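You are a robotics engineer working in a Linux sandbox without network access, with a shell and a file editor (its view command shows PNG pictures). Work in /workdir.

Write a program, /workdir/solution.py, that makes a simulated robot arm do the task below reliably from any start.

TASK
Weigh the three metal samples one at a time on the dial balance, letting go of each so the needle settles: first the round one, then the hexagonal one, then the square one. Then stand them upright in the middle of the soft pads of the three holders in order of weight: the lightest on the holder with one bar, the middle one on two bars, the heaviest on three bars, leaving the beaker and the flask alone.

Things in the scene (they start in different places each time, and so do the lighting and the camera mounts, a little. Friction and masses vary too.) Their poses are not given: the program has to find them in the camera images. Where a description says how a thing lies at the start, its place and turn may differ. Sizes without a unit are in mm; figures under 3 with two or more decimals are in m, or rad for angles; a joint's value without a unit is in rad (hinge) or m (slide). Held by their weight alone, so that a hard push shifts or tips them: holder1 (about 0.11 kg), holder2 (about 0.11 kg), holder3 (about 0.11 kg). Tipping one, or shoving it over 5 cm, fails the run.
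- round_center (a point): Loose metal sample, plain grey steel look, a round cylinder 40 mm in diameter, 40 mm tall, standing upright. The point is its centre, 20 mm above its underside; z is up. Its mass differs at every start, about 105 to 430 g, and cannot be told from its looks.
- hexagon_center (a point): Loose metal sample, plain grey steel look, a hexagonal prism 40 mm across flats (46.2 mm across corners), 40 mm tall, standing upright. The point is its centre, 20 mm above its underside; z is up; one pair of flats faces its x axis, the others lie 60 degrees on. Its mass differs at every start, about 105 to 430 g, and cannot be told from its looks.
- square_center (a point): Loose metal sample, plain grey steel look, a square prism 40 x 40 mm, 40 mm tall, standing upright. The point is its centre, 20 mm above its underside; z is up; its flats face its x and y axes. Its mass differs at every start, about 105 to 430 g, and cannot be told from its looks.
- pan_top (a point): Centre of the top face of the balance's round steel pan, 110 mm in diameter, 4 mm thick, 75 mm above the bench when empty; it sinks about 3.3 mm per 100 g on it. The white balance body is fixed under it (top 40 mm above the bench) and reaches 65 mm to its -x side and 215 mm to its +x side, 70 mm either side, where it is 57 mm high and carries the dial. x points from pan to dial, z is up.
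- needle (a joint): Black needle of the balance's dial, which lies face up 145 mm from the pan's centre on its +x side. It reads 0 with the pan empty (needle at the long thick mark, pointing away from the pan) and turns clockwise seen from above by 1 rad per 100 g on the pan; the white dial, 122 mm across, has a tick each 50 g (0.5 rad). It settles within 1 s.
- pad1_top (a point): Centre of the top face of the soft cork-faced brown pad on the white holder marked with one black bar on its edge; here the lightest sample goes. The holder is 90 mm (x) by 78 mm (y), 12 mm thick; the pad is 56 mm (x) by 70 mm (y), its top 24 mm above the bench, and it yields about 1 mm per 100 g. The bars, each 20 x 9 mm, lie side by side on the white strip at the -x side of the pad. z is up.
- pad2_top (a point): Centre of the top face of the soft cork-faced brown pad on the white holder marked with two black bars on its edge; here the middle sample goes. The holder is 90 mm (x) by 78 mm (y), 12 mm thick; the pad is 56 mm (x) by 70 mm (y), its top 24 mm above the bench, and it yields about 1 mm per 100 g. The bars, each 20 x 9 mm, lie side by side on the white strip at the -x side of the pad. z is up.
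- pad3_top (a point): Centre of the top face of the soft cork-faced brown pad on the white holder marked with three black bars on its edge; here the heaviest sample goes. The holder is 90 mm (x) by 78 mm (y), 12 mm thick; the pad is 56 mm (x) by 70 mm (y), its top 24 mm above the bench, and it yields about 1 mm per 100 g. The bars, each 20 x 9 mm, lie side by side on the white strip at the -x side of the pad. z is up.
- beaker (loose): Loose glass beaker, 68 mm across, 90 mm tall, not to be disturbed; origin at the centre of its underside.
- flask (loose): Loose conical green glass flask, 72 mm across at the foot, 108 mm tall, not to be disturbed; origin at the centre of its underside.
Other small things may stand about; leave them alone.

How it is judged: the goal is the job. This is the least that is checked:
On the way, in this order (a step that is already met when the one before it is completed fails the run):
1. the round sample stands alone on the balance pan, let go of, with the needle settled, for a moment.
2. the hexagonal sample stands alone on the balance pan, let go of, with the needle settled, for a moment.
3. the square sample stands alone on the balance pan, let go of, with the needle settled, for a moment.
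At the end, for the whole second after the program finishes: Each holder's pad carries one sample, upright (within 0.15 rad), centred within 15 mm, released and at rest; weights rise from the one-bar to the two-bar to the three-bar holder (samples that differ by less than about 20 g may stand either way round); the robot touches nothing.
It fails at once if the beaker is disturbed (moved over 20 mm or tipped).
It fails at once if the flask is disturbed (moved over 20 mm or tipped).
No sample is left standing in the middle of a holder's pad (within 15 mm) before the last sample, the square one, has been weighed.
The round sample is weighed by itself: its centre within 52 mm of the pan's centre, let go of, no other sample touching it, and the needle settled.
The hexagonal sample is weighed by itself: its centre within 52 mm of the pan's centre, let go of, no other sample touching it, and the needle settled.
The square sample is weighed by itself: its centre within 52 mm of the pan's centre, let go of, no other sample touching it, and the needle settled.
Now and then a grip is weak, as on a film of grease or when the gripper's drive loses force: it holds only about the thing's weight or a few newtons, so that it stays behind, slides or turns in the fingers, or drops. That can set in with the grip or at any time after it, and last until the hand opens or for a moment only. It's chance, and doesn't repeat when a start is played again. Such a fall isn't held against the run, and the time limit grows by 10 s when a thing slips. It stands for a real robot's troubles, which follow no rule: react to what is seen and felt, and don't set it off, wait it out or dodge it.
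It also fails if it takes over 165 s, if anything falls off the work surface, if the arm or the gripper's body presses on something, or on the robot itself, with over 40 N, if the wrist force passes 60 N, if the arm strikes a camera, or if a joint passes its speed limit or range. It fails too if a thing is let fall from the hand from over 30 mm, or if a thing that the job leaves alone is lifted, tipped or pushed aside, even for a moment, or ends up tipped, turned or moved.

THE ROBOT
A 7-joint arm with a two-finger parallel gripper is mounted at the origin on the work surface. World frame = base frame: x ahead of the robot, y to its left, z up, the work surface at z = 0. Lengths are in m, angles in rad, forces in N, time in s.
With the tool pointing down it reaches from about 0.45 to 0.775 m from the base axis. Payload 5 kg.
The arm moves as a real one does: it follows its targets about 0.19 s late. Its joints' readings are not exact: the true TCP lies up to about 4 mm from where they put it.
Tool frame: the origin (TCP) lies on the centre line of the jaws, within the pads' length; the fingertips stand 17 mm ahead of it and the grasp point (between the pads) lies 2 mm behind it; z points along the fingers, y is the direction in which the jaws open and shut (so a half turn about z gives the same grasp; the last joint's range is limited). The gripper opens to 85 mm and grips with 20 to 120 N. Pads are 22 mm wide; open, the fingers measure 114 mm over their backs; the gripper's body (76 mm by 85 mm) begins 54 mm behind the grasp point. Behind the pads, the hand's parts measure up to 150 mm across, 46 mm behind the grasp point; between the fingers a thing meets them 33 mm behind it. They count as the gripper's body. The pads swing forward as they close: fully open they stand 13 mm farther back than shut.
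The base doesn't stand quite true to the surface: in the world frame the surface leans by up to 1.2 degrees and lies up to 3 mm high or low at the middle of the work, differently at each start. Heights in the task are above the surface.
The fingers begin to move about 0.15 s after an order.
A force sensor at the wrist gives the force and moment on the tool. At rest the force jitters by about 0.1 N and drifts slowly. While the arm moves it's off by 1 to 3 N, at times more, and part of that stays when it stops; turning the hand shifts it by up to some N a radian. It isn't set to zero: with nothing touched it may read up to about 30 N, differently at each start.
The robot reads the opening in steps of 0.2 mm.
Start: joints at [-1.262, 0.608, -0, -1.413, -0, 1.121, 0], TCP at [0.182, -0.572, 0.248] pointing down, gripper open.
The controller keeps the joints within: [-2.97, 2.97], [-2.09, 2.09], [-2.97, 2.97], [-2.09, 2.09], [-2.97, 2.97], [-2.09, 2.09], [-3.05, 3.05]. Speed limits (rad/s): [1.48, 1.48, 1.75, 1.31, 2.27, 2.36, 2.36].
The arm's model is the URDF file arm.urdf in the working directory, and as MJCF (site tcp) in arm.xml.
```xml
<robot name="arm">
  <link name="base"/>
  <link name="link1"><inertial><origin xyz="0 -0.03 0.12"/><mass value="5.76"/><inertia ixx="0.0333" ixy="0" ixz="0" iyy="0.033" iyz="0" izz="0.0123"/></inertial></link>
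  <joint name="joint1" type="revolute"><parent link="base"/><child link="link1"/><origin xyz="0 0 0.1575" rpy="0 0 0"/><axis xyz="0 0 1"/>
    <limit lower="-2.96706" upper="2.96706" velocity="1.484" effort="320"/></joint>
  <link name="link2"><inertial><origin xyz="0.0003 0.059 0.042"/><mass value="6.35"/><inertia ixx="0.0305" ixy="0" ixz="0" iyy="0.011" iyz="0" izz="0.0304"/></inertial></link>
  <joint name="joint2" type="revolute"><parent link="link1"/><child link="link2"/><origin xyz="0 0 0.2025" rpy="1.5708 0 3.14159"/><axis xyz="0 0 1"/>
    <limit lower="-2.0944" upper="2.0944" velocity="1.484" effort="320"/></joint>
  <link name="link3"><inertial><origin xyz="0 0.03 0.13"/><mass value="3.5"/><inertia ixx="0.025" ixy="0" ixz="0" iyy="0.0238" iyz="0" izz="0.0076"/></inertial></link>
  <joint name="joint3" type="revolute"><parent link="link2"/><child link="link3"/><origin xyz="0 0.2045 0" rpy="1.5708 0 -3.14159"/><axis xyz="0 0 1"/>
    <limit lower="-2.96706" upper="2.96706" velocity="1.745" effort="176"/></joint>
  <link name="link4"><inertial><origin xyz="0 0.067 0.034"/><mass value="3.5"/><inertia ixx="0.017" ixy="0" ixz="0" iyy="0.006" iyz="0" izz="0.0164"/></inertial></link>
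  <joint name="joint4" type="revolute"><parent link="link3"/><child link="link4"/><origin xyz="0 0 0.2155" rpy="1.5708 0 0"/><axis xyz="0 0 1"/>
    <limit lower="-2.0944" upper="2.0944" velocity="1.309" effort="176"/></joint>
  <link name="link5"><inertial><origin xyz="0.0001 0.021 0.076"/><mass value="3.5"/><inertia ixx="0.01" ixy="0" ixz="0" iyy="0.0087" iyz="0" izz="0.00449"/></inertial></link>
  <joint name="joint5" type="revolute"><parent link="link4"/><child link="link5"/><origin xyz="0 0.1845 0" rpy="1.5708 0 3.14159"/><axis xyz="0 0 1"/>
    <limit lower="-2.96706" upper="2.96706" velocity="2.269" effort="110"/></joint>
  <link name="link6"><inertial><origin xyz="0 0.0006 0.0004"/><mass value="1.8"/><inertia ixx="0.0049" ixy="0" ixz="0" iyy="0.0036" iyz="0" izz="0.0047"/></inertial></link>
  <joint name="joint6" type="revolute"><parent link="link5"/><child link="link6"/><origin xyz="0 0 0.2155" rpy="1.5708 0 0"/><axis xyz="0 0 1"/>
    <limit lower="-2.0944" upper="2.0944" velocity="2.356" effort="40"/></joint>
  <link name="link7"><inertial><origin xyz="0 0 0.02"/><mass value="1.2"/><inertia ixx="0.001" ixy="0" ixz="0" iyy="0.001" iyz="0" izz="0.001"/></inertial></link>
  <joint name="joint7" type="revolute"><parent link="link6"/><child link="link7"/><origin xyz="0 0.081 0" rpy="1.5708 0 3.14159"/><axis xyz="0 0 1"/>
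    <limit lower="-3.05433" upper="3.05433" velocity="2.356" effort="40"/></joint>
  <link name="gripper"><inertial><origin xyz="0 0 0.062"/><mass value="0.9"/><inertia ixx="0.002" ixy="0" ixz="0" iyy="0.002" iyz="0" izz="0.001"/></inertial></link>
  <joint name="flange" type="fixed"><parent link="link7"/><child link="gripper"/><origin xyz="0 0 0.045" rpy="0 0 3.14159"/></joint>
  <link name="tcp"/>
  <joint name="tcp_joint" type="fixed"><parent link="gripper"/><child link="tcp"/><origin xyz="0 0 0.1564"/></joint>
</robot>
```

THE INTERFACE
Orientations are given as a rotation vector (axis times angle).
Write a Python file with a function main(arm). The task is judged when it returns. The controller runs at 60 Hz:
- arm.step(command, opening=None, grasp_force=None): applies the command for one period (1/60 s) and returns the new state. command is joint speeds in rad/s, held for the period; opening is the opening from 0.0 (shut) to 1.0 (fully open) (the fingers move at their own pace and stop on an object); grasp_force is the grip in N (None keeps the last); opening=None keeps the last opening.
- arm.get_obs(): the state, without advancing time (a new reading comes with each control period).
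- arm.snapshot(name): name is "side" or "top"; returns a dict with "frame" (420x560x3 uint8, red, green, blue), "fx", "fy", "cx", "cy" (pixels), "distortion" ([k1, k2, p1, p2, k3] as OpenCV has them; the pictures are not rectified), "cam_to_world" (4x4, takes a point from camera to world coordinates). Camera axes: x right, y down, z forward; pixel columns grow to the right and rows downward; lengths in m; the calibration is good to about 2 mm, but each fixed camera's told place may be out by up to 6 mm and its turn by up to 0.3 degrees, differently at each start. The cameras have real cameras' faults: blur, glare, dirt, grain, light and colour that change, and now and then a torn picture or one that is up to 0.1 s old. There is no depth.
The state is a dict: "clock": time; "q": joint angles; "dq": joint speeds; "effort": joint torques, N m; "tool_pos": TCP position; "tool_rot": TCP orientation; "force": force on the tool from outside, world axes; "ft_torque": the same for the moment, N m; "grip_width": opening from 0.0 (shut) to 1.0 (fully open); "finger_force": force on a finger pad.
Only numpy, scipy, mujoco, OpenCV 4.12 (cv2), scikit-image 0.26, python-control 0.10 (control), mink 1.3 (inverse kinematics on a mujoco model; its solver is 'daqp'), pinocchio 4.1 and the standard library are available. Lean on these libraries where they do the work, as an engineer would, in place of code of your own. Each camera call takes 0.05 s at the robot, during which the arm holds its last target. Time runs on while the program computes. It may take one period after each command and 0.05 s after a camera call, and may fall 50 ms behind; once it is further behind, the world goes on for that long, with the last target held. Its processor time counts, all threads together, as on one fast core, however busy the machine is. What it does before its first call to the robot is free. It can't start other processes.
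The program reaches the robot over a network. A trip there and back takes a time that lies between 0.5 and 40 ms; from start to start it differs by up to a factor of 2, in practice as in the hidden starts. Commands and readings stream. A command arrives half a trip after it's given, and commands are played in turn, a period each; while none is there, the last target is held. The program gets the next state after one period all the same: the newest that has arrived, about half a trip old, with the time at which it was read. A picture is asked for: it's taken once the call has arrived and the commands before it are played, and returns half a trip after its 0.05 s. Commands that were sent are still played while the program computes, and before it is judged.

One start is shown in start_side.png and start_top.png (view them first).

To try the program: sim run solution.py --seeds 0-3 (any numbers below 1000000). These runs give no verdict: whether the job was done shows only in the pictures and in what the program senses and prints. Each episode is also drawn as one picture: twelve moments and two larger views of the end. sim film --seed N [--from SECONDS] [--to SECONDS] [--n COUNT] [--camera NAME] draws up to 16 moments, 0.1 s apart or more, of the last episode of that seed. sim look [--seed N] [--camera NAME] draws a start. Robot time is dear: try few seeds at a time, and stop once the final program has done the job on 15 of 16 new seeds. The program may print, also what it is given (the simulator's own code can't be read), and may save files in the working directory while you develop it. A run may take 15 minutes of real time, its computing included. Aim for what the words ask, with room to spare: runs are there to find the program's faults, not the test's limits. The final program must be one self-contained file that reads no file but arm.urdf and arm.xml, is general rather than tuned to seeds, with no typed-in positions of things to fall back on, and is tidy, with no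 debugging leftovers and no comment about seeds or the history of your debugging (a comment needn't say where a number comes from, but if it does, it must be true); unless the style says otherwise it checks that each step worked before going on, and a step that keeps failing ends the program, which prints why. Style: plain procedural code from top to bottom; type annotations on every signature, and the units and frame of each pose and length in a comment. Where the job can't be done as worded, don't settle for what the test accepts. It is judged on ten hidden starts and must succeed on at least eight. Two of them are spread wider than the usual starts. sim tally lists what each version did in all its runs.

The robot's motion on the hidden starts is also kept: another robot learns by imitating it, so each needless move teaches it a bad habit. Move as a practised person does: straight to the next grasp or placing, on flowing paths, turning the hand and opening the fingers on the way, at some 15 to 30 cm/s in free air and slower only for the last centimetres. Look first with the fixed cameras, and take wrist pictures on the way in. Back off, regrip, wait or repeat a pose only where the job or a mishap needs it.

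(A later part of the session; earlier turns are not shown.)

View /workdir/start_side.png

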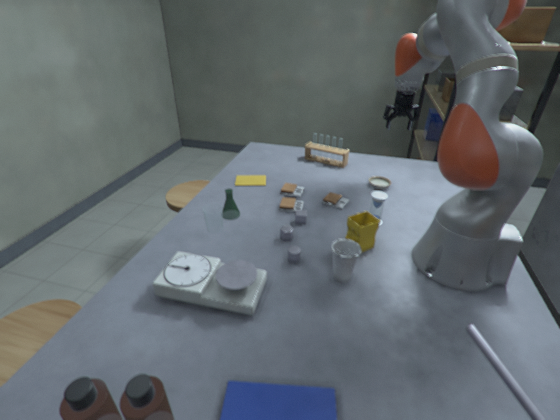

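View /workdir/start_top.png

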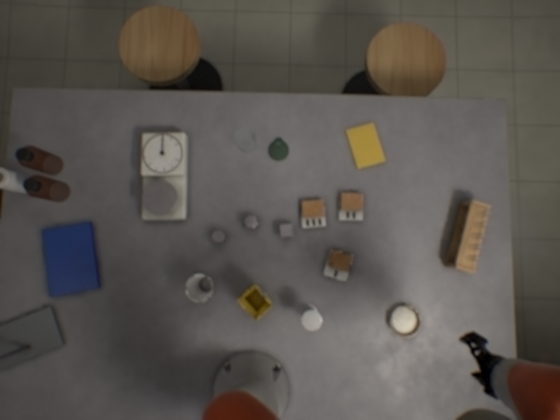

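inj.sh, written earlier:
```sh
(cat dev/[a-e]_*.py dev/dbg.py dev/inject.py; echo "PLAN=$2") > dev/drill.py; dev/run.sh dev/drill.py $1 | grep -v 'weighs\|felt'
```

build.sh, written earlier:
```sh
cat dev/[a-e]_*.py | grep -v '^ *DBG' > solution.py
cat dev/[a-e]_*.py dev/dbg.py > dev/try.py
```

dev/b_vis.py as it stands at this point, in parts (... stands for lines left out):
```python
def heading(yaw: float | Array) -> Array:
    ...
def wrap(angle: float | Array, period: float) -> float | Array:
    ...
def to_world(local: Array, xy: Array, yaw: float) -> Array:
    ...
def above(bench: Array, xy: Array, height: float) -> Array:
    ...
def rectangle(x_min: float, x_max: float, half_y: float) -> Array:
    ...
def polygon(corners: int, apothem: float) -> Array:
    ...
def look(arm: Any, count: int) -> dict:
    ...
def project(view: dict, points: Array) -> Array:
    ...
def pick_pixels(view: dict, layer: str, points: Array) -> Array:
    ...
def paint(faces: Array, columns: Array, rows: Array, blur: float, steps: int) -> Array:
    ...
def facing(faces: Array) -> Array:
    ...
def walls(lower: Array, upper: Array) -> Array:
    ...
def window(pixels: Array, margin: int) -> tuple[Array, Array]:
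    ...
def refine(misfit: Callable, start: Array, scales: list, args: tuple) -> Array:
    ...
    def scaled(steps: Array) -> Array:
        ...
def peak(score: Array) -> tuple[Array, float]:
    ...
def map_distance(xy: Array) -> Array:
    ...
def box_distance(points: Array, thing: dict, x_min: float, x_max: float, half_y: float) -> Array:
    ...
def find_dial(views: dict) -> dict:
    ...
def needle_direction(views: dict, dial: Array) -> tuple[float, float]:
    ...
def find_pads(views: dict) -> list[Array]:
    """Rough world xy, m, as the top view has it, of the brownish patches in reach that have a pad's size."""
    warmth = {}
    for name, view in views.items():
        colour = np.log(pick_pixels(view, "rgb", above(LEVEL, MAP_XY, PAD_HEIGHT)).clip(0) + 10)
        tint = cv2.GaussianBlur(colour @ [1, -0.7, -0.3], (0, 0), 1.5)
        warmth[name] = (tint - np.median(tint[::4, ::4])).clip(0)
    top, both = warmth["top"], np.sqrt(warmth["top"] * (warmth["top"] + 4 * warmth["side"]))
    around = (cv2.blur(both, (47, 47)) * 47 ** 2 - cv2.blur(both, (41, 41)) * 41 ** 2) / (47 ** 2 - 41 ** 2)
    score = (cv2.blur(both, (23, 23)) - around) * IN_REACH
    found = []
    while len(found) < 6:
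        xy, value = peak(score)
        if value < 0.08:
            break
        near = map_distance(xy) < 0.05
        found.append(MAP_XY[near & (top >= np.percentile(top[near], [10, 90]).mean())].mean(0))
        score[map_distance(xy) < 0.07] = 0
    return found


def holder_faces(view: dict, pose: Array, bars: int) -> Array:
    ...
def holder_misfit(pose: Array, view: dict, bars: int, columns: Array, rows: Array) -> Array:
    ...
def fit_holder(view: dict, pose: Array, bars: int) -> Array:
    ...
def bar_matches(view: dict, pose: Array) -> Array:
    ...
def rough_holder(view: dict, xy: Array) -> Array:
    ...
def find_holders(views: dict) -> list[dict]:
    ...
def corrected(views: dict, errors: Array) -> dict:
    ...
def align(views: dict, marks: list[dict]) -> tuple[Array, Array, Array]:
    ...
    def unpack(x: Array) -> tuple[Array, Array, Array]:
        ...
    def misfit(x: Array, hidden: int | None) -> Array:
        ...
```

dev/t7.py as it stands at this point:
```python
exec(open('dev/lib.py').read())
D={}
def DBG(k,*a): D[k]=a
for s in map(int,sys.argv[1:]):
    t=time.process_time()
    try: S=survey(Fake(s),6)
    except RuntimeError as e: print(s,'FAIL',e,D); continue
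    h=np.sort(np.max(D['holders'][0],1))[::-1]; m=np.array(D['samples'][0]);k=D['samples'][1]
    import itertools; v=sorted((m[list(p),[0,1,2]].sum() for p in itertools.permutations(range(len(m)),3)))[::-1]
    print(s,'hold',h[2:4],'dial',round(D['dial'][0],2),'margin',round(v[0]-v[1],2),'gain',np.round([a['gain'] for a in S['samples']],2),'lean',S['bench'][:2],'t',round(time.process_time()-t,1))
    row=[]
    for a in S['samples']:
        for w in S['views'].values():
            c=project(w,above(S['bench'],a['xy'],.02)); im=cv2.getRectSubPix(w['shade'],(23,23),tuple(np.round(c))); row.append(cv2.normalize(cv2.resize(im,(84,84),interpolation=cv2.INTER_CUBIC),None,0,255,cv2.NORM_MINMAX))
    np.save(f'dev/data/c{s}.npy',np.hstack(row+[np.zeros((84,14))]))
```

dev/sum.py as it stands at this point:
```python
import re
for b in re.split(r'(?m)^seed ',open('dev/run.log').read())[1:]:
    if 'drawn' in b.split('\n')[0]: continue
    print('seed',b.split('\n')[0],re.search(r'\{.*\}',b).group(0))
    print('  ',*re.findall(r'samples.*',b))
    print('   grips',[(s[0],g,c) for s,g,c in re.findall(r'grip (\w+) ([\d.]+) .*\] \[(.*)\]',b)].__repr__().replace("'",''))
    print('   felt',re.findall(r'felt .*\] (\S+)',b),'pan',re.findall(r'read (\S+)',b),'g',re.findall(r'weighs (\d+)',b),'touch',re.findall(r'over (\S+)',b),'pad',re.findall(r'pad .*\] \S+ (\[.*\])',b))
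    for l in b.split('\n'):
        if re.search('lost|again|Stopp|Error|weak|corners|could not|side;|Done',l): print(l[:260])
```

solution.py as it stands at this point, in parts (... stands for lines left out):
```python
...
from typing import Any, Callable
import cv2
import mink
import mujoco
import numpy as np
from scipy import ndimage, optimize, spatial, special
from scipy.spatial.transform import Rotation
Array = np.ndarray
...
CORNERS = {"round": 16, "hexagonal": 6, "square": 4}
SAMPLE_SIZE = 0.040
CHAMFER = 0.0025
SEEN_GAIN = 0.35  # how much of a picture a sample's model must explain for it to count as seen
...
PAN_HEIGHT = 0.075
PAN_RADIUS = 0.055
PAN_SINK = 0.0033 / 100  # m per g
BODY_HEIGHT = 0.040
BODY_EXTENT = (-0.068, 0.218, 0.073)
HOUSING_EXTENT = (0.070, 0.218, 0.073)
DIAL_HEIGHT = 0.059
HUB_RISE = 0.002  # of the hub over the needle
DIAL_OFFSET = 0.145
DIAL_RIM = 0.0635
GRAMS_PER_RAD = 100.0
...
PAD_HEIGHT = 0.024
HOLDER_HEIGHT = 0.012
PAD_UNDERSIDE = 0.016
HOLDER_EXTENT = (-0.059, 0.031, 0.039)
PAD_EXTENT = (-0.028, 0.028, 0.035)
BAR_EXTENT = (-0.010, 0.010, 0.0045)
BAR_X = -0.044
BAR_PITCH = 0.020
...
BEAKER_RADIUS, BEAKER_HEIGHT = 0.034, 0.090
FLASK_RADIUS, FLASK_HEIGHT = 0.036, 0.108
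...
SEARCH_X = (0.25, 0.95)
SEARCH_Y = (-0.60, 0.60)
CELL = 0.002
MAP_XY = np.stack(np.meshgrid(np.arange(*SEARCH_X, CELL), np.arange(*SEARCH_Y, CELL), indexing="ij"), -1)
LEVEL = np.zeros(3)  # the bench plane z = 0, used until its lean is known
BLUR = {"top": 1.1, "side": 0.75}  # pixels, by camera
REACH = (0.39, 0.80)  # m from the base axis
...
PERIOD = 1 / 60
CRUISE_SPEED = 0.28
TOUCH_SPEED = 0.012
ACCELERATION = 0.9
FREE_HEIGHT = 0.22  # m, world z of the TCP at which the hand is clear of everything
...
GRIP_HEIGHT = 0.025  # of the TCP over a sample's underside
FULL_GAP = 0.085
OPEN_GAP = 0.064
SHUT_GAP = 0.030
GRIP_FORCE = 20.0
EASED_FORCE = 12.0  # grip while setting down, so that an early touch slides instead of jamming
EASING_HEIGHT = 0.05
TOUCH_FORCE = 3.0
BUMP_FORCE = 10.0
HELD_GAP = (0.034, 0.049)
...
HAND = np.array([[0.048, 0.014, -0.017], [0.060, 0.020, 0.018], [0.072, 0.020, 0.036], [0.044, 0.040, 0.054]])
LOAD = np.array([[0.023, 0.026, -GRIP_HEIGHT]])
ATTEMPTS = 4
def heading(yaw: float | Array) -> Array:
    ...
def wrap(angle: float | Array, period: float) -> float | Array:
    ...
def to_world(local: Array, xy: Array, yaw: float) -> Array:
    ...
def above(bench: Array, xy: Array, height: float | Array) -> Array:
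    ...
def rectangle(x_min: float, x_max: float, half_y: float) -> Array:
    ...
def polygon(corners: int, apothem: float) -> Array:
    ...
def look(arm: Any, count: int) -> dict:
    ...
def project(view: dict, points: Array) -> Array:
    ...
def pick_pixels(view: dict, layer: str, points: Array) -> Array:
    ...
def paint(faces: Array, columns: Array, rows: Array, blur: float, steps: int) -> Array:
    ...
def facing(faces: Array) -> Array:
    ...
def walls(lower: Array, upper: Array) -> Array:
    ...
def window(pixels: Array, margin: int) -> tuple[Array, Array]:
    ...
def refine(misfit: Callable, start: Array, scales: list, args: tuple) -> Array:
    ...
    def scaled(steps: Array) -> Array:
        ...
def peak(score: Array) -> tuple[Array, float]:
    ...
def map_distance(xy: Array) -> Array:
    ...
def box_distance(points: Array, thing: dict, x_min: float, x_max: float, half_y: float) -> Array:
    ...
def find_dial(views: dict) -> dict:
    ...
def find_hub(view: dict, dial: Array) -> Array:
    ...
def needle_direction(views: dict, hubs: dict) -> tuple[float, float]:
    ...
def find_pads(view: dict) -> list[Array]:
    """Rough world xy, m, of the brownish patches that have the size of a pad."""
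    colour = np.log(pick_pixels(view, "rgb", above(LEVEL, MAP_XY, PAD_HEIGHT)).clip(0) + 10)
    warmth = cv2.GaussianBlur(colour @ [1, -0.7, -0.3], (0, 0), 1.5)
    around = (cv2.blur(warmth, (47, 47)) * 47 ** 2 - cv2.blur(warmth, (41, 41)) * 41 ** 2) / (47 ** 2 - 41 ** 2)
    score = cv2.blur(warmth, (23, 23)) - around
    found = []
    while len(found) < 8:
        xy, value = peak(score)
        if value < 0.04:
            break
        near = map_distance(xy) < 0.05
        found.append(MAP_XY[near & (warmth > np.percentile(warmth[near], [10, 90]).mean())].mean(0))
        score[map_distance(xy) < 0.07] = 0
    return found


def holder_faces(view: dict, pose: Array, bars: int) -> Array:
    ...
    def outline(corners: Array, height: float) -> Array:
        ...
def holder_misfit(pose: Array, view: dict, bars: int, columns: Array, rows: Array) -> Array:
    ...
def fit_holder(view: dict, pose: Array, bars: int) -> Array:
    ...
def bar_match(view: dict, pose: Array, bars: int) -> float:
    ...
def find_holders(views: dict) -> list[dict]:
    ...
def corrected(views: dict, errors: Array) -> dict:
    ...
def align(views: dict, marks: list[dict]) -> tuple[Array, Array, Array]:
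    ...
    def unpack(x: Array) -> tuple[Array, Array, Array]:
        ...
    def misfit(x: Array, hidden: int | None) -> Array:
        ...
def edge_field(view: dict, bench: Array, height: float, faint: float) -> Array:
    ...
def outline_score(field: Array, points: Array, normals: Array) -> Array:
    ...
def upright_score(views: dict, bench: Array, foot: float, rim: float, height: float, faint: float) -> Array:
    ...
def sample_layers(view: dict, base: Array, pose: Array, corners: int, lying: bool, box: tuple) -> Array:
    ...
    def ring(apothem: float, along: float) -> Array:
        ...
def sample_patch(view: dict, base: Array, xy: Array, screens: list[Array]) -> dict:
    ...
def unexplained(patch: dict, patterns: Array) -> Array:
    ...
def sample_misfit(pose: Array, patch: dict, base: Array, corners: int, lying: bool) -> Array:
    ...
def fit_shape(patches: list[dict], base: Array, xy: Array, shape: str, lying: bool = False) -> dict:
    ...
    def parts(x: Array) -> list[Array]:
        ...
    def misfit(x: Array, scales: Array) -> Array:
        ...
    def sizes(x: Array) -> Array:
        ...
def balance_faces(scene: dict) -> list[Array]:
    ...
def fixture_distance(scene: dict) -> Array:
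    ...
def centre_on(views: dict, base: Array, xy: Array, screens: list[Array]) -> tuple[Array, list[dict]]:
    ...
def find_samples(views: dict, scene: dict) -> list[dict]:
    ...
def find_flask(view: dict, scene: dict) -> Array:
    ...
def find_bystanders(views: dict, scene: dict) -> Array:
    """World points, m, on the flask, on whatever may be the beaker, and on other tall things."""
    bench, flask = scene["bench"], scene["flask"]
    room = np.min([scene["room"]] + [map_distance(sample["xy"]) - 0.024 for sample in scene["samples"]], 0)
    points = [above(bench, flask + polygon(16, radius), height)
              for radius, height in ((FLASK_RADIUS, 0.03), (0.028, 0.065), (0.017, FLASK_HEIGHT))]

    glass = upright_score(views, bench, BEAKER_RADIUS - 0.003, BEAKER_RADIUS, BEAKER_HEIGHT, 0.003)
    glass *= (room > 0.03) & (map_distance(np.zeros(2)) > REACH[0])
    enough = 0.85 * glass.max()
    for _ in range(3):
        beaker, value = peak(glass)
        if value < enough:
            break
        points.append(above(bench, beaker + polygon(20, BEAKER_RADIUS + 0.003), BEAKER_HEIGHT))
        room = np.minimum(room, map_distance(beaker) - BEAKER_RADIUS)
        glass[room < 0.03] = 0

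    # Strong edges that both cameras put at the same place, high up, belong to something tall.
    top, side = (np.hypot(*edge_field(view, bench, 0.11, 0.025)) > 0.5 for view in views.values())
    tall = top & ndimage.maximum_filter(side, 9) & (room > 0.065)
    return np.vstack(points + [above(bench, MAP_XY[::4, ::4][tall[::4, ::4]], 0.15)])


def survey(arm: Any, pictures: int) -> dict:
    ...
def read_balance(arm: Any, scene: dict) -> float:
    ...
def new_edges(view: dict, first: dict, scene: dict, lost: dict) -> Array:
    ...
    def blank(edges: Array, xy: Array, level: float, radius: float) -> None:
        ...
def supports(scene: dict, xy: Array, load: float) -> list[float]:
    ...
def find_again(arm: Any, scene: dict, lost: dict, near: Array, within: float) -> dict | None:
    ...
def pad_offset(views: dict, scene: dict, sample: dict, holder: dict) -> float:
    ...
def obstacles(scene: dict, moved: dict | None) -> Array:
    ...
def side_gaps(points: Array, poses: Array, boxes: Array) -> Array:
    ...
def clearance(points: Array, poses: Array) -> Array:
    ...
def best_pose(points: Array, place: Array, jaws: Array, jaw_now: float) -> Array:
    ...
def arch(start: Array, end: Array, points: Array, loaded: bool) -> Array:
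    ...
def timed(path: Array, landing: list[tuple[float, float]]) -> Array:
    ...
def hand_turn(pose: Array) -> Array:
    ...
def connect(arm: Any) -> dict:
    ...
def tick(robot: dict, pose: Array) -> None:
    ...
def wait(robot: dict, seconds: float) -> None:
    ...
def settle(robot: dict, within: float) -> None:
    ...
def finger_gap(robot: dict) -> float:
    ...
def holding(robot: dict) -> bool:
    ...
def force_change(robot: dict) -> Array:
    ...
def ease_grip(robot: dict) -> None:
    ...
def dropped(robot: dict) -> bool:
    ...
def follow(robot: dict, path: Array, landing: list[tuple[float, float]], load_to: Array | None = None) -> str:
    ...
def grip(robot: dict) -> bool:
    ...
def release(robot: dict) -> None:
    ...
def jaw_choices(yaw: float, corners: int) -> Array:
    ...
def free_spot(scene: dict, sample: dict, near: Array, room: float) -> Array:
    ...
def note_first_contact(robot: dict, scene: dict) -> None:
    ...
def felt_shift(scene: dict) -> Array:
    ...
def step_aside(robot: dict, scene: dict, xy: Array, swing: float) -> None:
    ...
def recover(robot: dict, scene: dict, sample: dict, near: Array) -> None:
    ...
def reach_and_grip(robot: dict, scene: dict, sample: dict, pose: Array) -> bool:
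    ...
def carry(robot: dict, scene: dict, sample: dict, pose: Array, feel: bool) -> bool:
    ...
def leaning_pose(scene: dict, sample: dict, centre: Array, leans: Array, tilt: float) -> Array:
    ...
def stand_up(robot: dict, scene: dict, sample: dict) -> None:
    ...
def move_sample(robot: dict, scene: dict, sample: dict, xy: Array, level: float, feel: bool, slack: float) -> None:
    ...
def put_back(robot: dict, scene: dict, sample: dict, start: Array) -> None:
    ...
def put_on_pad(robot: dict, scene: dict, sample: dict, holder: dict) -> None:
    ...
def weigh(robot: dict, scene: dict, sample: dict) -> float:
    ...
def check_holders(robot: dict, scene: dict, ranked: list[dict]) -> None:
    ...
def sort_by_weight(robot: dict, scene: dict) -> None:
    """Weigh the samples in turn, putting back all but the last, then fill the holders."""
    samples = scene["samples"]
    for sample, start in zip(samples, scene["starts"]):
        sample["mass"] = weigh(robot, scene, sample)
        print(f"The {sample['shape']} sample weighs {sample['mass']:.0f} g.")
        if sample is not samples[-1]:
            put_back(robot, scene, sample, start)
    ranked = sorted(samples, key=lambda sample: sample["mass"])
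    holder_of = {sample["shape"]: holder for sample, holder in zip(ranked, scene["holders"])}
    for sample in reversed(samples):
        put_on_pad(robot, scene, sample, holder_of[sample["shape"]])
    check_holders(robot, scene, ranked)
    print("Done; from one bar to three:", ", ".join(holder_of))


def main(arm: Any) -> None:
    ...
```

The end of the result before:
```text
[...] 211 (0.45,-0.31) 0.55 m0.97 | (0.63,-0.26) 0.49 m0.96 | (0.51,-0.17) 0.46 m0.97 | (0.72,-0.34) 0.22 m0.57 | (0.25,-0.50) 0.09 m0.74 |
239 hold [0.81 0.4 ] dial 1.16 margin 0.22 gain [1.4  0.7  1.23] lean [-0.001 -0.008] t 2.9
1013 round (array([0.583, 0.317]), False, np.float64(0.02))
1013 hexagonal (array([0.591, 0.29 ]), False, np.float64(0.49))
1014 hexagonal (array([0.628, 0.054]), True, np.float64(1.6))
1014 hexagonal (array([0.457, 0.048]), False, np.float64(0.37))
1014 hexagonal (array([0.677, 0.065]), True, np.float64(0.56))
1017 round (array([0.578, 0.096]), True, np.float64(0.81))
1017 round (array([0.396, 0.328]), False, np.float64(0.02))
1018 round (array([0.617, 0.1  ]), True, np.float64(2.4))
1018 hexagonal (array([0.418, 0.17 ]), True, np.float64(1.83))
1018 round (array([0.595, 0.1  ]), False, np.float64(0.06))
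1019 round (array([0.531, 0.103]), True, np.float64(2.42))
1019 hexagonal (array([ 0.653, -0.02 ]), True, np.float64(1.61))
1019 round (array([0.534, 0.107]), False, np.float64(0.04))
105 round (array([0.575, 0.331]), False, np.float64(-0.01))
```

```bash
cd /workdir; export OPENBLAS_NUM_THREADS=1; python - <<'E'
exec(open('dev/ed.py').read())
f='dev/b_vis.py'
rep(f,'''    found = []
    while len(found) < 6:''','''    found, enough = [], 0.08
    while len(found) < 6:''')
rep(f,'''        if value < 0.08:
            break
        DBG('padv', xy, value)
''','''        if value < enough:
            break
        if len(found) == 2:
            enough = 0.8 * value  # a fourth patch counts only if it rivals the third
''')
rep('dev/e_job.py','''        sample["mass"] = weigh''','''        print(f"Fetching the {sample['shape']} sample from x = {start[0]:.3f} m, y = {start[1]:.3f} m.")
        sample["mass"] = weigh''')
rep('dev/c_samp.py','''    allowed = [''','''    print(f"The {sample['shape']} sample is seen {1000 * np.linalg.norm(miss):.0f} mm from the middle of its pad.")
    allowed = [''')
E
(seq 0 23; echo 103 112; seq 200 247) | xargs -P4 -n10 python dev/t7.py | sort -n > dev/o; grep -c . dev/o; grep FAIL dev/o; grep -o 'margin [0-9.]*' dev/o | sort | head -4; python -c "
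import numpy as np,cv2,os
T=[np.load(f'dev/data/c{s}.npy') for s in [*range(200,248),*range(24)]]
cv2.imwrite('dev/m.png',cv2.resize(np.vstack([np.hstack(T[i:i+4]) for i in range(0,72,4)]).astype(np.uint8),None,fx=.6,fy=.6))"; sh dev/build.sh; awk 'length>120{print FILENAME": "FNR}' solution.py; grep -n 'DBG\|seed' solution.py; sed -n 1,85p solution.py
```

View /workdir/dev/m.png

```text
74
margin 0.14
margin 0.15
margin 0.16
margin 0.18
"""Weigh three metal samples on a dial balance and sort them onto three holders.

Lengths are in m, angles in rad, forces in N, masses in g and times in s. Points and yaws are in
the world (base) frame unless a comment says otherwise; a "height" is measured from the bench.
An "extent" is a rectangle (least x, greatest x, half its width in y) in a thing's own frame.

A sample is a dict: its "shape", world "xy" and "yaw", the height of its underside ("level"),
whether it is "lying" on its side or has ever "strayed" from what was expected, and, once weighed,
its "mass". Things are kept where the cameras put them; hand poses add the error that the fingers
have felt in that.
"""
import itertools
from typing import Any, Callable

import cv2
import mink
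import mujoco
import numpy as np
from scipy import ndimage, optimize, spatial, special
from scipy.spatial.transform import Rotation

Array = np.ndarray

# Samples: corners of the outline (the round one is drawn as a polygon) and sizes, m.
CORNERS = {"round": 16, "hexagonal": 6, "square": 4}
SAMPLE_SIZE = 0.040
CHAMFER = 0.0025
SEEN_GAIN = 0.35  # how much of a picture a sample's model must explain for it to count as seen

# Balance, m: heights, and distances along its own x axis.
PAN_HEIGHT = 0.075
PAN_RADIUS = 0.055
PAN_SINK = 0.0033 / 100  # m per g
BODY_HEIGHT = 0.040
BODY_EXTENT = (-0.068, 0.218, 0.073)
HOUSING_EXTENT = (0.070, 0.218, 0.073)
DIAL_HEIGHT = 0.059
HUB_RISE = 0.002  # of the hub over the needle
DIAL_OFFSET = 0.145
DIAL_RIM = 0.0635
GRAMS_PER_RAD = 100.0

# Holders, m: heights, and the bars' place in the pad's frame.
PAD_HEIGHT = 0.024
HOLDER_HEIGHT = 0.012
PAD_UNDERSIDE = 0.016
HOLDER_EXTENT = (-0.059, 0.031, 0.039)
PAD_EXTENT = (-0.028, 0.028, 0.035)
BAR_EXTENT = (-0.010, 0.010, 0.0045)
BAR_X = -0.044
BAR_PITCH = 0.020

# Glassware, m.
BEAKER_RADIUS, BEAKER_HEIGHT = 0.034, 0.090
FLASK_RADIUS, FLASK_HEIGHT = 0.036, 0.108

# The part of the bench that is searched, and the size of a map cell: m, world frame.
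SEARCH_X = (0.25, 0.95)
SEARCH_Y = (-0.60, 0.60)
CELL = 0.002
MAP_XY = np.stack(np.meshgrid(np.arange(*SEARCH_X, CELL), np.arange(*SEARCH_Y, CELL), indexing="ij"), -1)
LEVEL = np.zeros(3)  # the bench plane z = 0, used until its lean is known
BLUR = {"top": 1.1, "side": 0.75}  # pixels, by camera
REACH = (0.39, 0.80)  # m from the base axis
IN_REACH = (np.linalg.norm(MAP_XY, axis=-1) > REACH[0]) & (np.linalg.norm(MAP_XY, axis=-1) < REACH[1])

# Motion: s, m/s and m/s^2.
PERIOD = 1 / 60
CRUISE_SPEED = 0.28
TOUCH_SPEED = 0.012
ACCELERATION = 0.9
FREE_HEIGHT = 0.22  # m, world z of the TCP at which the hand is clear of everything

# Gripping: m and N.
GRIP_HEIGHT = 0.025  # of the TCP over a sample's underside
FULL_GAP = 0.085
OPEN_GAP = 0.064
SHUT_GAP = 0.030
GRIP_FORCE = 20.0
EASED_FORCE = 12.0  # grip while setting down, so that an early touch slides instead of jamming
EASING_HEIGHT = 0.05
TOUCH_FORCE = 3.0
BUMP_FORCE = 10.0
HELD_GAP = (0.034, 0.049)
# The hand as boxes, m, tool frame: half length along the jaws, half width, underside over the TCP.
```

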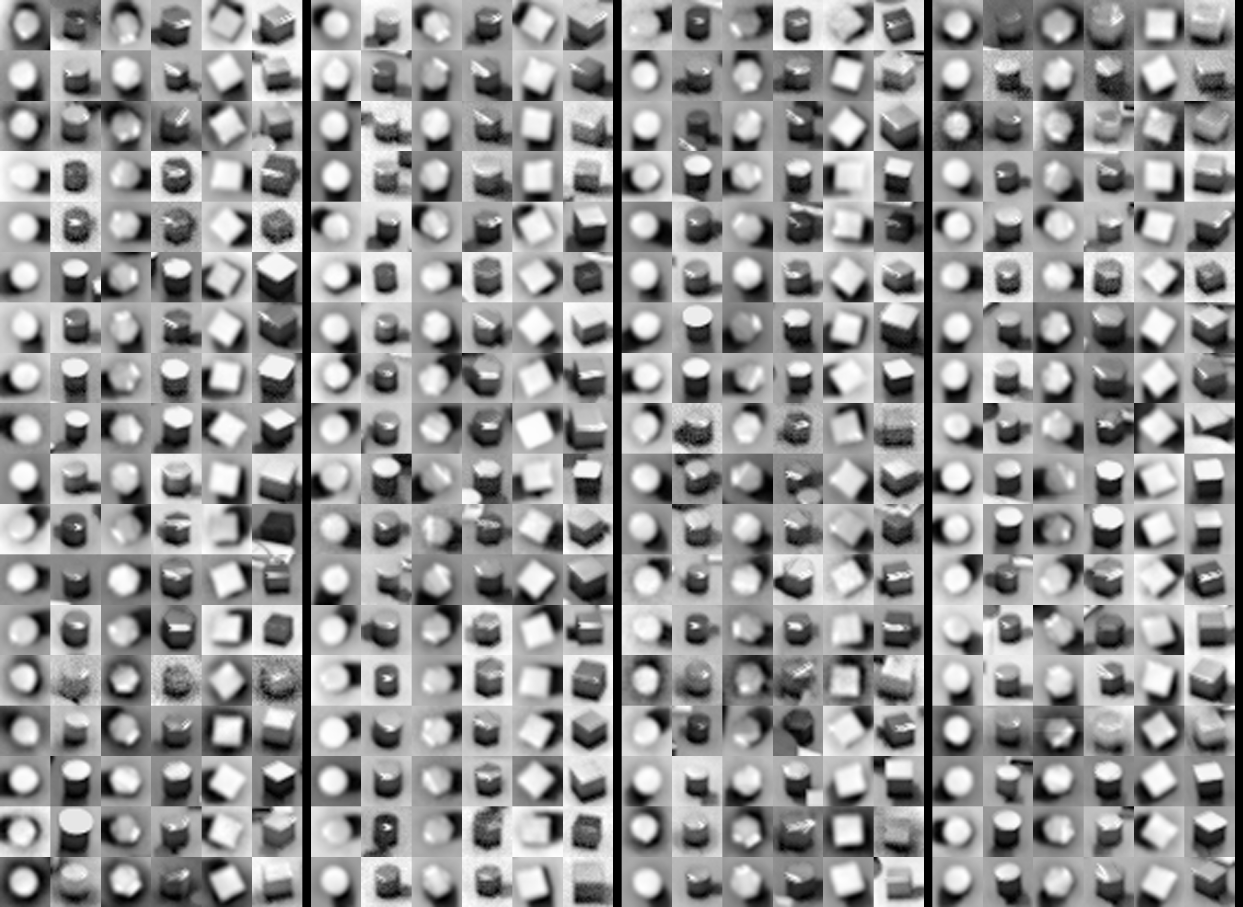

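```bash
cd /workdir; sh dev/inj.sh 239 '{2:.10,7:.10}
_sv=survey
def survey(a,n):
    S=_sv(a,n); S["samples"][1]["yaw"]+=.52; return S' | cut -c1-260
```

```text
seed 239: ran (75.18 s, 6.48 s of it while the program computed)
  peaks (forces smoothed over 0.04 s; joint_speed as a share of its limit): {'wrist_N': 29.44, 'joint_speed': 0.74}
    3.1 samples [[2.94, 2.63, 2.3], [1.3, 1.35, 1.37], [1.59, 1.55, 2.07], [1.52, 1.58, 1.38]] (0, 3, 2)
    Fetching the round sample from x = 0.685 m, y = 0.117 m.
    8.0 grip round 39.3 [ 0.685  0.117  0.022 -2.722  0.   ] [0.021]
    12.8 read 70.9 [216. 217.]
    13.6 grip round 39.2 [ 0.535  0.283  0.085 -2.722  0.   ] [0.009]
    INJECT drop
    The round sample slipped out of the fingers.
    15.4 lost [0.654 0.103 0.083] [ 0.12  -0.18  -0.002]
    20.0 again [(array([0.66, 0.1 ]), 0.0, False, 0.35, 1.28), (array([0.664, 0.1  ]), 0.0, True, 0.35, 0.8), (array([0.66, 0.1 ]), 0.0, False, 0.27, 1.28), (array([0.664, 0.1  ]), 0.0, True, 0.27, 0.8)]
    Fetching the hexagonal sample from x = 0.450 m, y = -0.016 m.
    The hexagonal sample is held by its corners; turning to its flats.
    25.0 grip hexagonal 41.0 [ 0.45  -0.017  0.023 -2.75   0.   ] [0.028]
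    The hexagonal sample slipped out of the fingers.
    25.8 lost [ 0.452 -0.011  0.06 ] [0.002 0.006 0.037]
    27.9 grip hexagonal 39.6 [ 0.45  -0.017  0.023 -2.75   0.   ] [0.028]
    30.8 touch [-0.104 -0.463  3.015] over 3.0
    32.8 read 79.8 [240. 240.]
    33.4 grip hexagonal 39.3 [ 0.534  0.283  0.093 -2.75   0.   ] [0.122]
    36.3 touch [-2.613  0.693 17.432] over 5.4
    Fetching the square sample from x = 0.549 m, y = 0.085 m.
    39.2 grip square 39.5 [ 0.548  0.085  0.023 -2.703  0.   ] [0.038]
    43.9 read 72.9 [295. 297.]
    44.7 grip square 39.5 [ 0.534  0.283  0.084 -2.703  0.   ] [0.009]
    INJECT drop
    The square sample slipped out of the fingers.
    47.1 lost [ 0.58  -0.086  0.084] [ 0.045 -0.369  0.   ]
    52.5 again [(array([ 0.581, -0.08 ]), 0.0, False, 0.12, 0.66), (array([ 0.552, -0.08 ]), 0.0, False, 0.12, 0.46), (array([ 0.578, -0.082]), 0.022, False, 0.12, 0.76), (array([ 0.578, -0.085]), 0.012, False, 0.12, 0.74), (array([ 0.558, -0.04 ]), 0.0, False
    55.2 grip square 40.4 [ 0.577 -0.082  0.046 -3.055  0.   ] [0.057]
    57.4 touch [-0.57  -0.419  3.046] over -0.1
    60.4 grip hexagonal 39.6 [ 0.451 -0.019  0.024 -2.75   0.   ] [0.028]
    63.6 touch [-0.892  0.108  3.24 ] over 2.9
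    67.3 grip round 39.3 [ 0.661  0.098  0.022 -2.807  0.   ] [0.029]
    71.4 touch [-0.354  0.345  3.073] over -2.2
    73.7 pad round ['side'] -0.04 [0.6 3.9] 1.02
    The round sample is seen 4 mm from the middle of its pad.
    73.7 pad hexagonal ['side'] 0.11 [-0.8  9.2] 0.65
    The hexagonal sample is seen 9 mm from the middle of its pad.
    73.7 pad square ['side'] -0.15 [-0.9  1.4] 0.78
    The square sample is seen 2 mm from the middle of its pad.
    Done; from one bar to three: round, hexagonal, square
seed 239 drawn, picture: /workdir/pics/film_110_239.png
1 run
```

```bash
cd /workdir; cat > dev/fin.py <<'E'
import re,sys,glob,cv2,numpy as np
T=[]
for b in re.split(r'(?m)^seed ',open(sys.argv[1]).read())[1:]:
    h=b.split('\n')[0]
    if 'drawn' in h:
        im=cv2.imread(h.split()[-1])[675:][110:340,120:440]; im=cv2.resize(im,None,fx=1.5,fy=1.5,interpolation=2); cv2.putText(im,h.split()[0],(5,20),0,.6,(0,255,255)); T.append(im); continue
    print(h,re.search(r'\{.*\}',b).group(0),re.findall(r'weighs (\d+)',b),re.findall(r'seen (\d+)',b))
    for l in b.split('\n')[3:]:
        if l.strip() and not re.search('Fetching|weighs|is seen',l): print(l)
cv2.imwrite('dev/m.png',np.vstack([np.hstack(T[i:i+4]) for i in range(0,len(T),4)]))
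E
sim run solution.py --seeds 5000-5007 > dev/f1.log; python dev/fin.py dev/f1.log
```

View /workdir/dev/m.png

```text
5000: ran (58.7 s, 2.29 s of it while the program computed) {'wrist_N': 6.46, 'joint_speed': 0.62} ['182', '355', '170'] ['3', '1', '4']
    Done; from one bar to three: square, round, hexagonal
5001: ran (57.38 s, 1.77 s of it while the program computed) {'wrist_N': 8.1, 'joint_speed': 0.78} ['306', '187', '411'] ['5', '5', '7']
    Done; from one bar to three: hexagonal, round, square
5002: ran (60.35 s, 2.1 s of it while the program computed) {'wrist_N': 6.14, 'joint_speed': 0.62} ['257', '167', '154'] ['8', '6', '3']
    The hexagonal sample slipped out of the fingers.
    Done; from one bar to three: square, hexagonal, round
5003: ran (57.07 s, 1.68 s of it while the program computed) {'wrist_N': 7.09, 'joint_speed': 0.66} ['236', '397', '224'] ['3', '2', '2']
    Done; from one bar to three: square, round, hexagonal
5004: ran (58.93 s, 1.87 s of it while the program computed) {'wrist_N': 16.98, 'joint_speed': 0.61} ['236', '204', '221'] ['1', '1', '4']
    Done; from one bar to three: hexagonal, square, round
5005: ran (60.68 s, 2.07 s of it while the program computed) {'wrist_N': 7.3, 'joint_speed': 0.78} ['264', '248', '216'] ['13', '2', '3']
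    The hexagonal sample slipped out of the fingers.
    Done; from one bar to three: square, hexagonal, round
5006: ran (56.88 s, 1.77 s of it while the program computed) {'wrist_N': 24.69, 'joint_speed': 0.66} ['183', '411', '135'] ['3', '3', '8']
    Done; from one bar to three: square, round, hexagonal
5007: ran (57.83 s, 1.66 s of it while the program computed) {'wrist_N': 6.12, 'joint_speed': 0.67} ['200', '271', '268'] ['2', '1', '2']
    Done; from one bar to three: round, square, hexagonal
```

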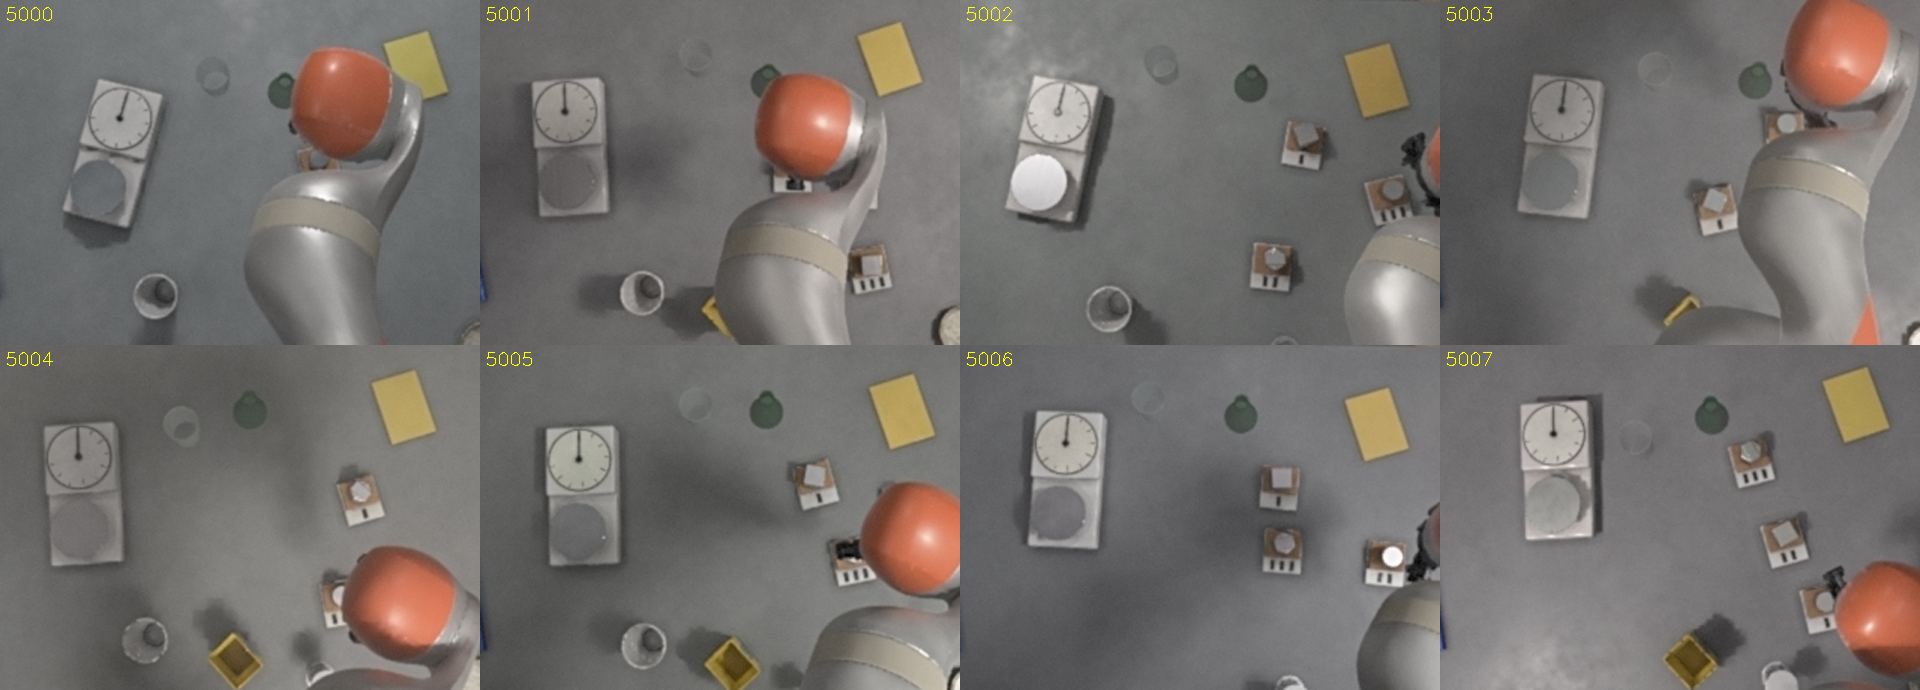

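```bash
cd /workdir; sim run solution.py --seeds 5008-5015 > dev/f2.log; python dev/fin.py dev/f2.log; python - <<'E'
import glob,cv2,numpy as np
T=[]
for s in range(5000,5016):
    im=cv2.resize(cv2.imread(glob.glob(f'pics/film_*_{s}.png')[0])[675:,600:][165:285,205:425],None,fx=2.2,fy=2.2,interpolation=2);cv2.putText(im,str(s),(5,20),0,.6,(0,255,255));T.append(im)
cv2.imwrite('dev/g.png',np.vstack([np.hstack(T[i:i+4]) for i in range(0,16,4)]))
E
sim tally | tail -30
```

View /workdir/dev/m.png

View /workdir/dev/g.png

```text
5008: ran (60.91 s, 1.81 s of it while the program computed) {'wrist_N': 11.54, 'joint_speed': 0.75} ['125', '391', '394'] ['1', '2', '10']
    The hexagonal sample slipped out of the fingers.
    Done; from one bar to three: round, hexagonal, square
5009: ran (57.08 s, 1.71 s of it while the program computed) {'wrist_N': 30.47, 'joint_speed': 0.71} ['353', '230', '142'] ['4', '3', '2']
    Done; from one bar to three: square, hexagonal, round
5010: ran (57.12 s, 2.08 s of it while the program computed) {'wrist_N': 8.78, 'joint_speed': 0.7} ['278', '348', '358'] ['1', '5', '3']
    Done; from one bar to three: round, hexagonal, square
5011: ran (55.83 s, 1.93 s of it while the program computed) {'wrist_N': 29.42, 'joint_speed': 0.49} ['229', '294', '135'] ['1', '1', '6']
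    Done; from one bar to three: square, round, hexagonal
5012: ran (59.45 s, 1.92 s of it while the program computed) {'wrist_N': 10.91, 'joint_speed': 0.77} ['294', '123', '164'] ['2', '2', '8']
    Done; from one bar to three: hexagonal, square, round
5013: ran (60.93 s, 2.08 s of it while the program computed) {'wrist_N': 34.66, 'joint_speed': 0.72} ['230', '165', '342'] ['4', '3', '4']
    The round sample slipped out of the fingers.
    Done; from one bar to three: hexagonal, round, square
5014: ran (57.16 s, 1.52 s of it while the program computed) {'wrist_N': 8.52, 'joint_speed': 0.64} ['154', '178', '172'] ['2', '25', '1']
    Done; from one bar to three: round, square, hexagonal
5015: ran (57.63 s, 1.82 s of it while the program computed) {'wrist_N': 10.79, 'joint_speed': 0.46} ['413', '172', '200'] ['1', '1', '2']
    Done; from one bar to three: hexagonal, square, round
versions 1-4: 28 runs
version 5, dev/try.py: 2 runs, on seeds 2-3; peak wrist force 39 N, highest fall 0 mm, largest shift of a thing to be left alone 0 mm
version 6, dev/try.py: 2 runs, on seeds 4-5; peak wrist force 51 N, highest fall 0 mm, largest shift of a thing to be left alone 0 mm
version 7, dev/try.py: 4 runs, on seeds 4-7; peak wrist force 10 N, highest fall 0 mm, largest shift of a thing to be left alone 0 mm
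version 8, dev/try.py: 3 runs, on seeds 9-11; peak wrist force 8 N, highest fall 0 mm, largest shift of a thing to be left alone 0 mm
version 9, dev/drill.py: 1 runs, on seeds 13; peak wrist force 6 N, highest fall 31 mm, largest shift of a thing to be left alone 0 mm
version 10, dev/drill.py: 1 runs, on seeds 14; peak wrist force 28 N, highest fall 46 mm, largest shift of a thing to be left alone 0 mm
version 11, dev/drill.py: 3 runs, on seeds 17-19; peak wrist force 19 N, highest fall 0 mm, largest shift of a thing to be left alone 0 mm
version 12, dev/try.py: 10 runs, on seeds 100-109; peak wrist force 66 N, highest fall 0 mm, largest shift of a thing to be left alone 0 mm
version 13, dev/try.py: 7 runs, on seeds 103,109-114; peak wrist force 26 N, highest fall 0 mm, largest shift of a thing to be left alone 0 mm
version 14, dev/cap.py: 48 runs, on seeds 200-247; peak wrist force 0 N, highest fall 0 mm, largest shift of a thing to be left alone 0 mm
version 15, dev/drill.py: 1 runs, on seeds 239; peak wrist force 29 N, highest fall 56 mm, largest shift of a thing to be left alone 0 mm
version 16, solution.py as it stands: 16 runs, on seeds 5000-5015; peak wrist force 35 N, highest fall 0 mm, largest shift of a thing to be left alone 0 mm
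```

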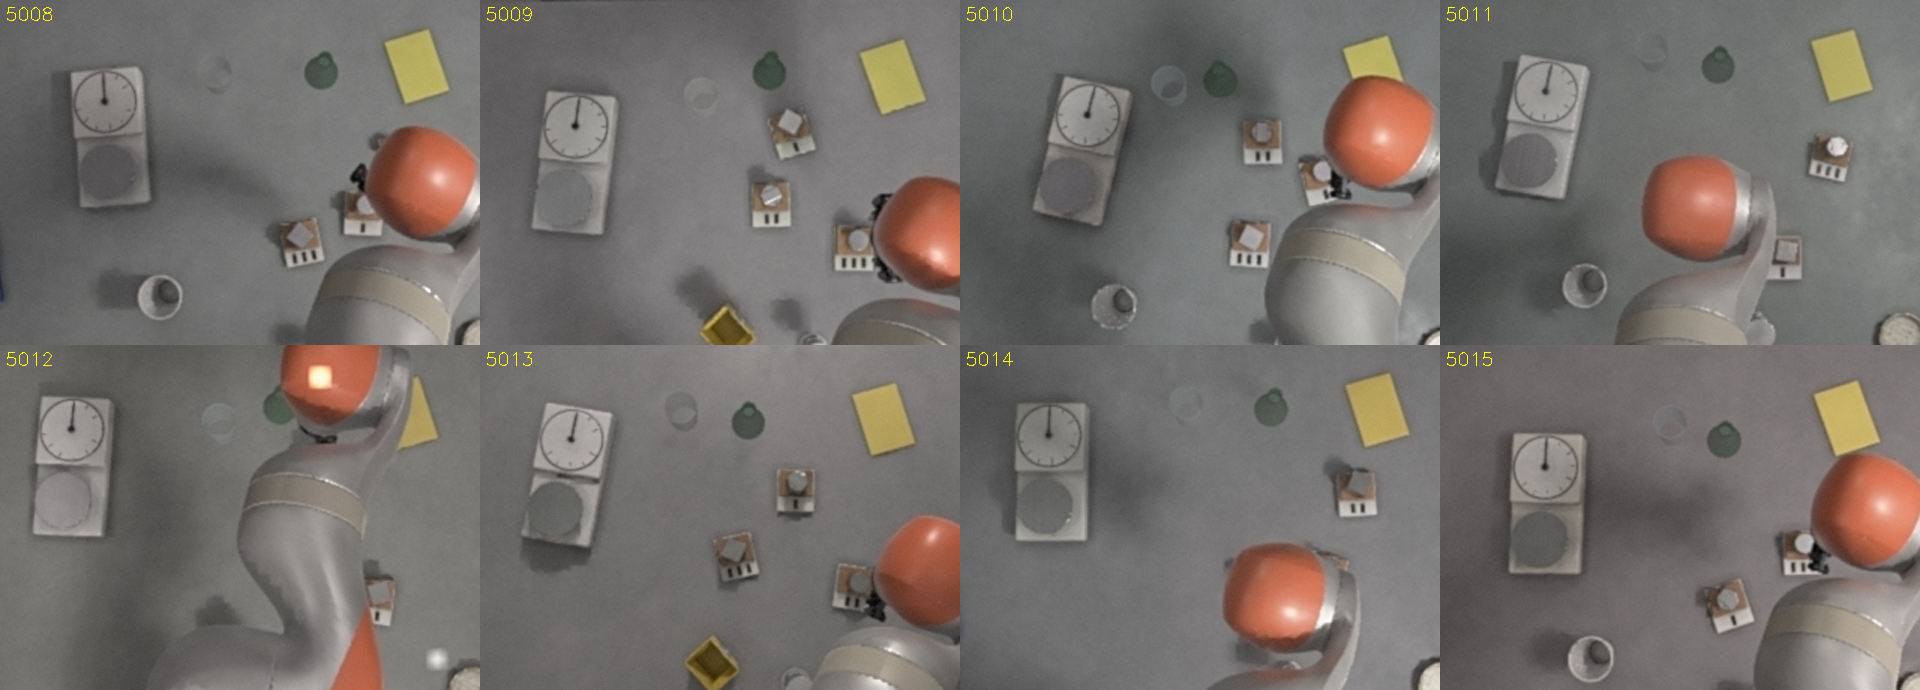

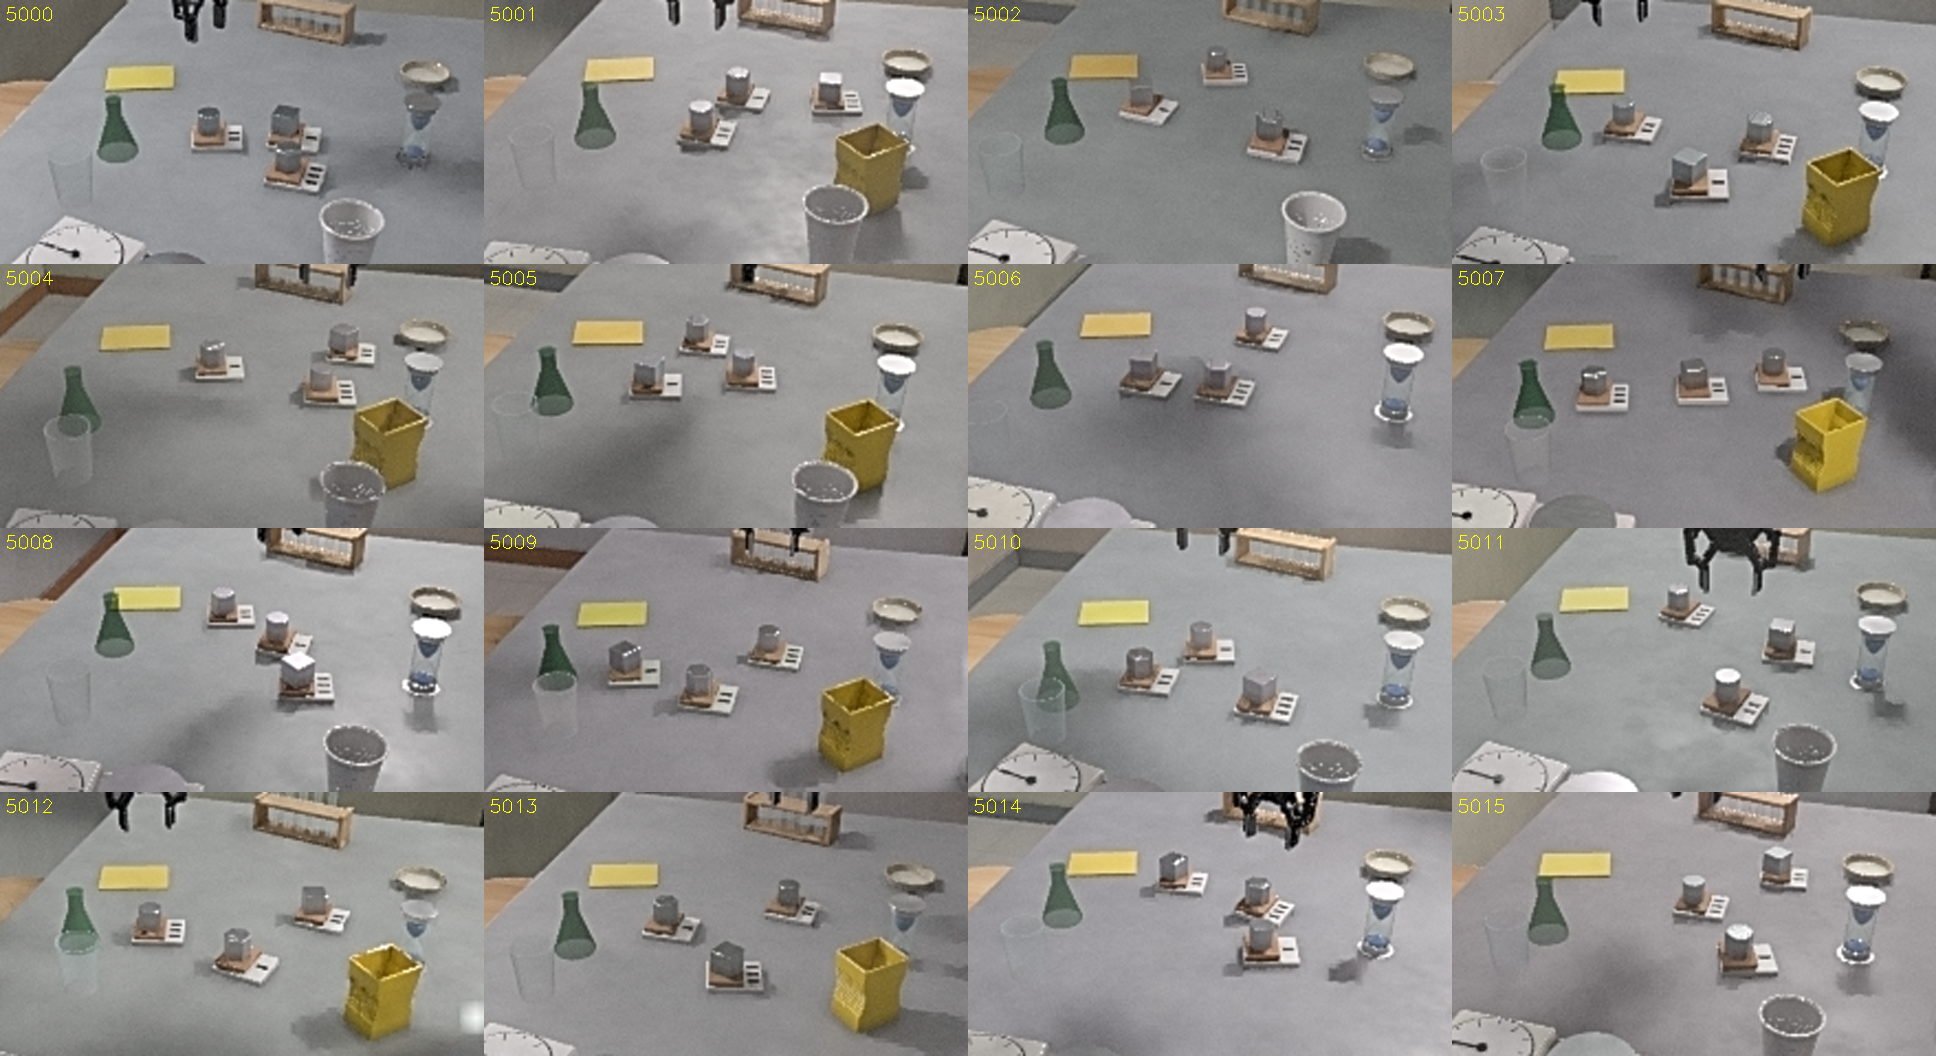

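```bash
cd /workdir; python - <<'E'
import ast,re
t=open('solution.py').read();T=ast.parse(t)
F=[n for n in ast.walk(T) if isinstance(n,ast.FunctionDef)]
print('unannotated',[f.name for f in F if f.returns is None or any(a.annotation is None for a in f.args.args)])
print('unused',[n for n in [f.name for f in F]+re.findall(r'(?m)^([A-Z_]+) =',t) if len(re.findall(r'\b'+n+r'\b',t))<2])
print(re.findall(r'DBG|seed|pickle|open\(|dev/',t))
E
```

```text
unannotated []
unused ['main']
[]
```

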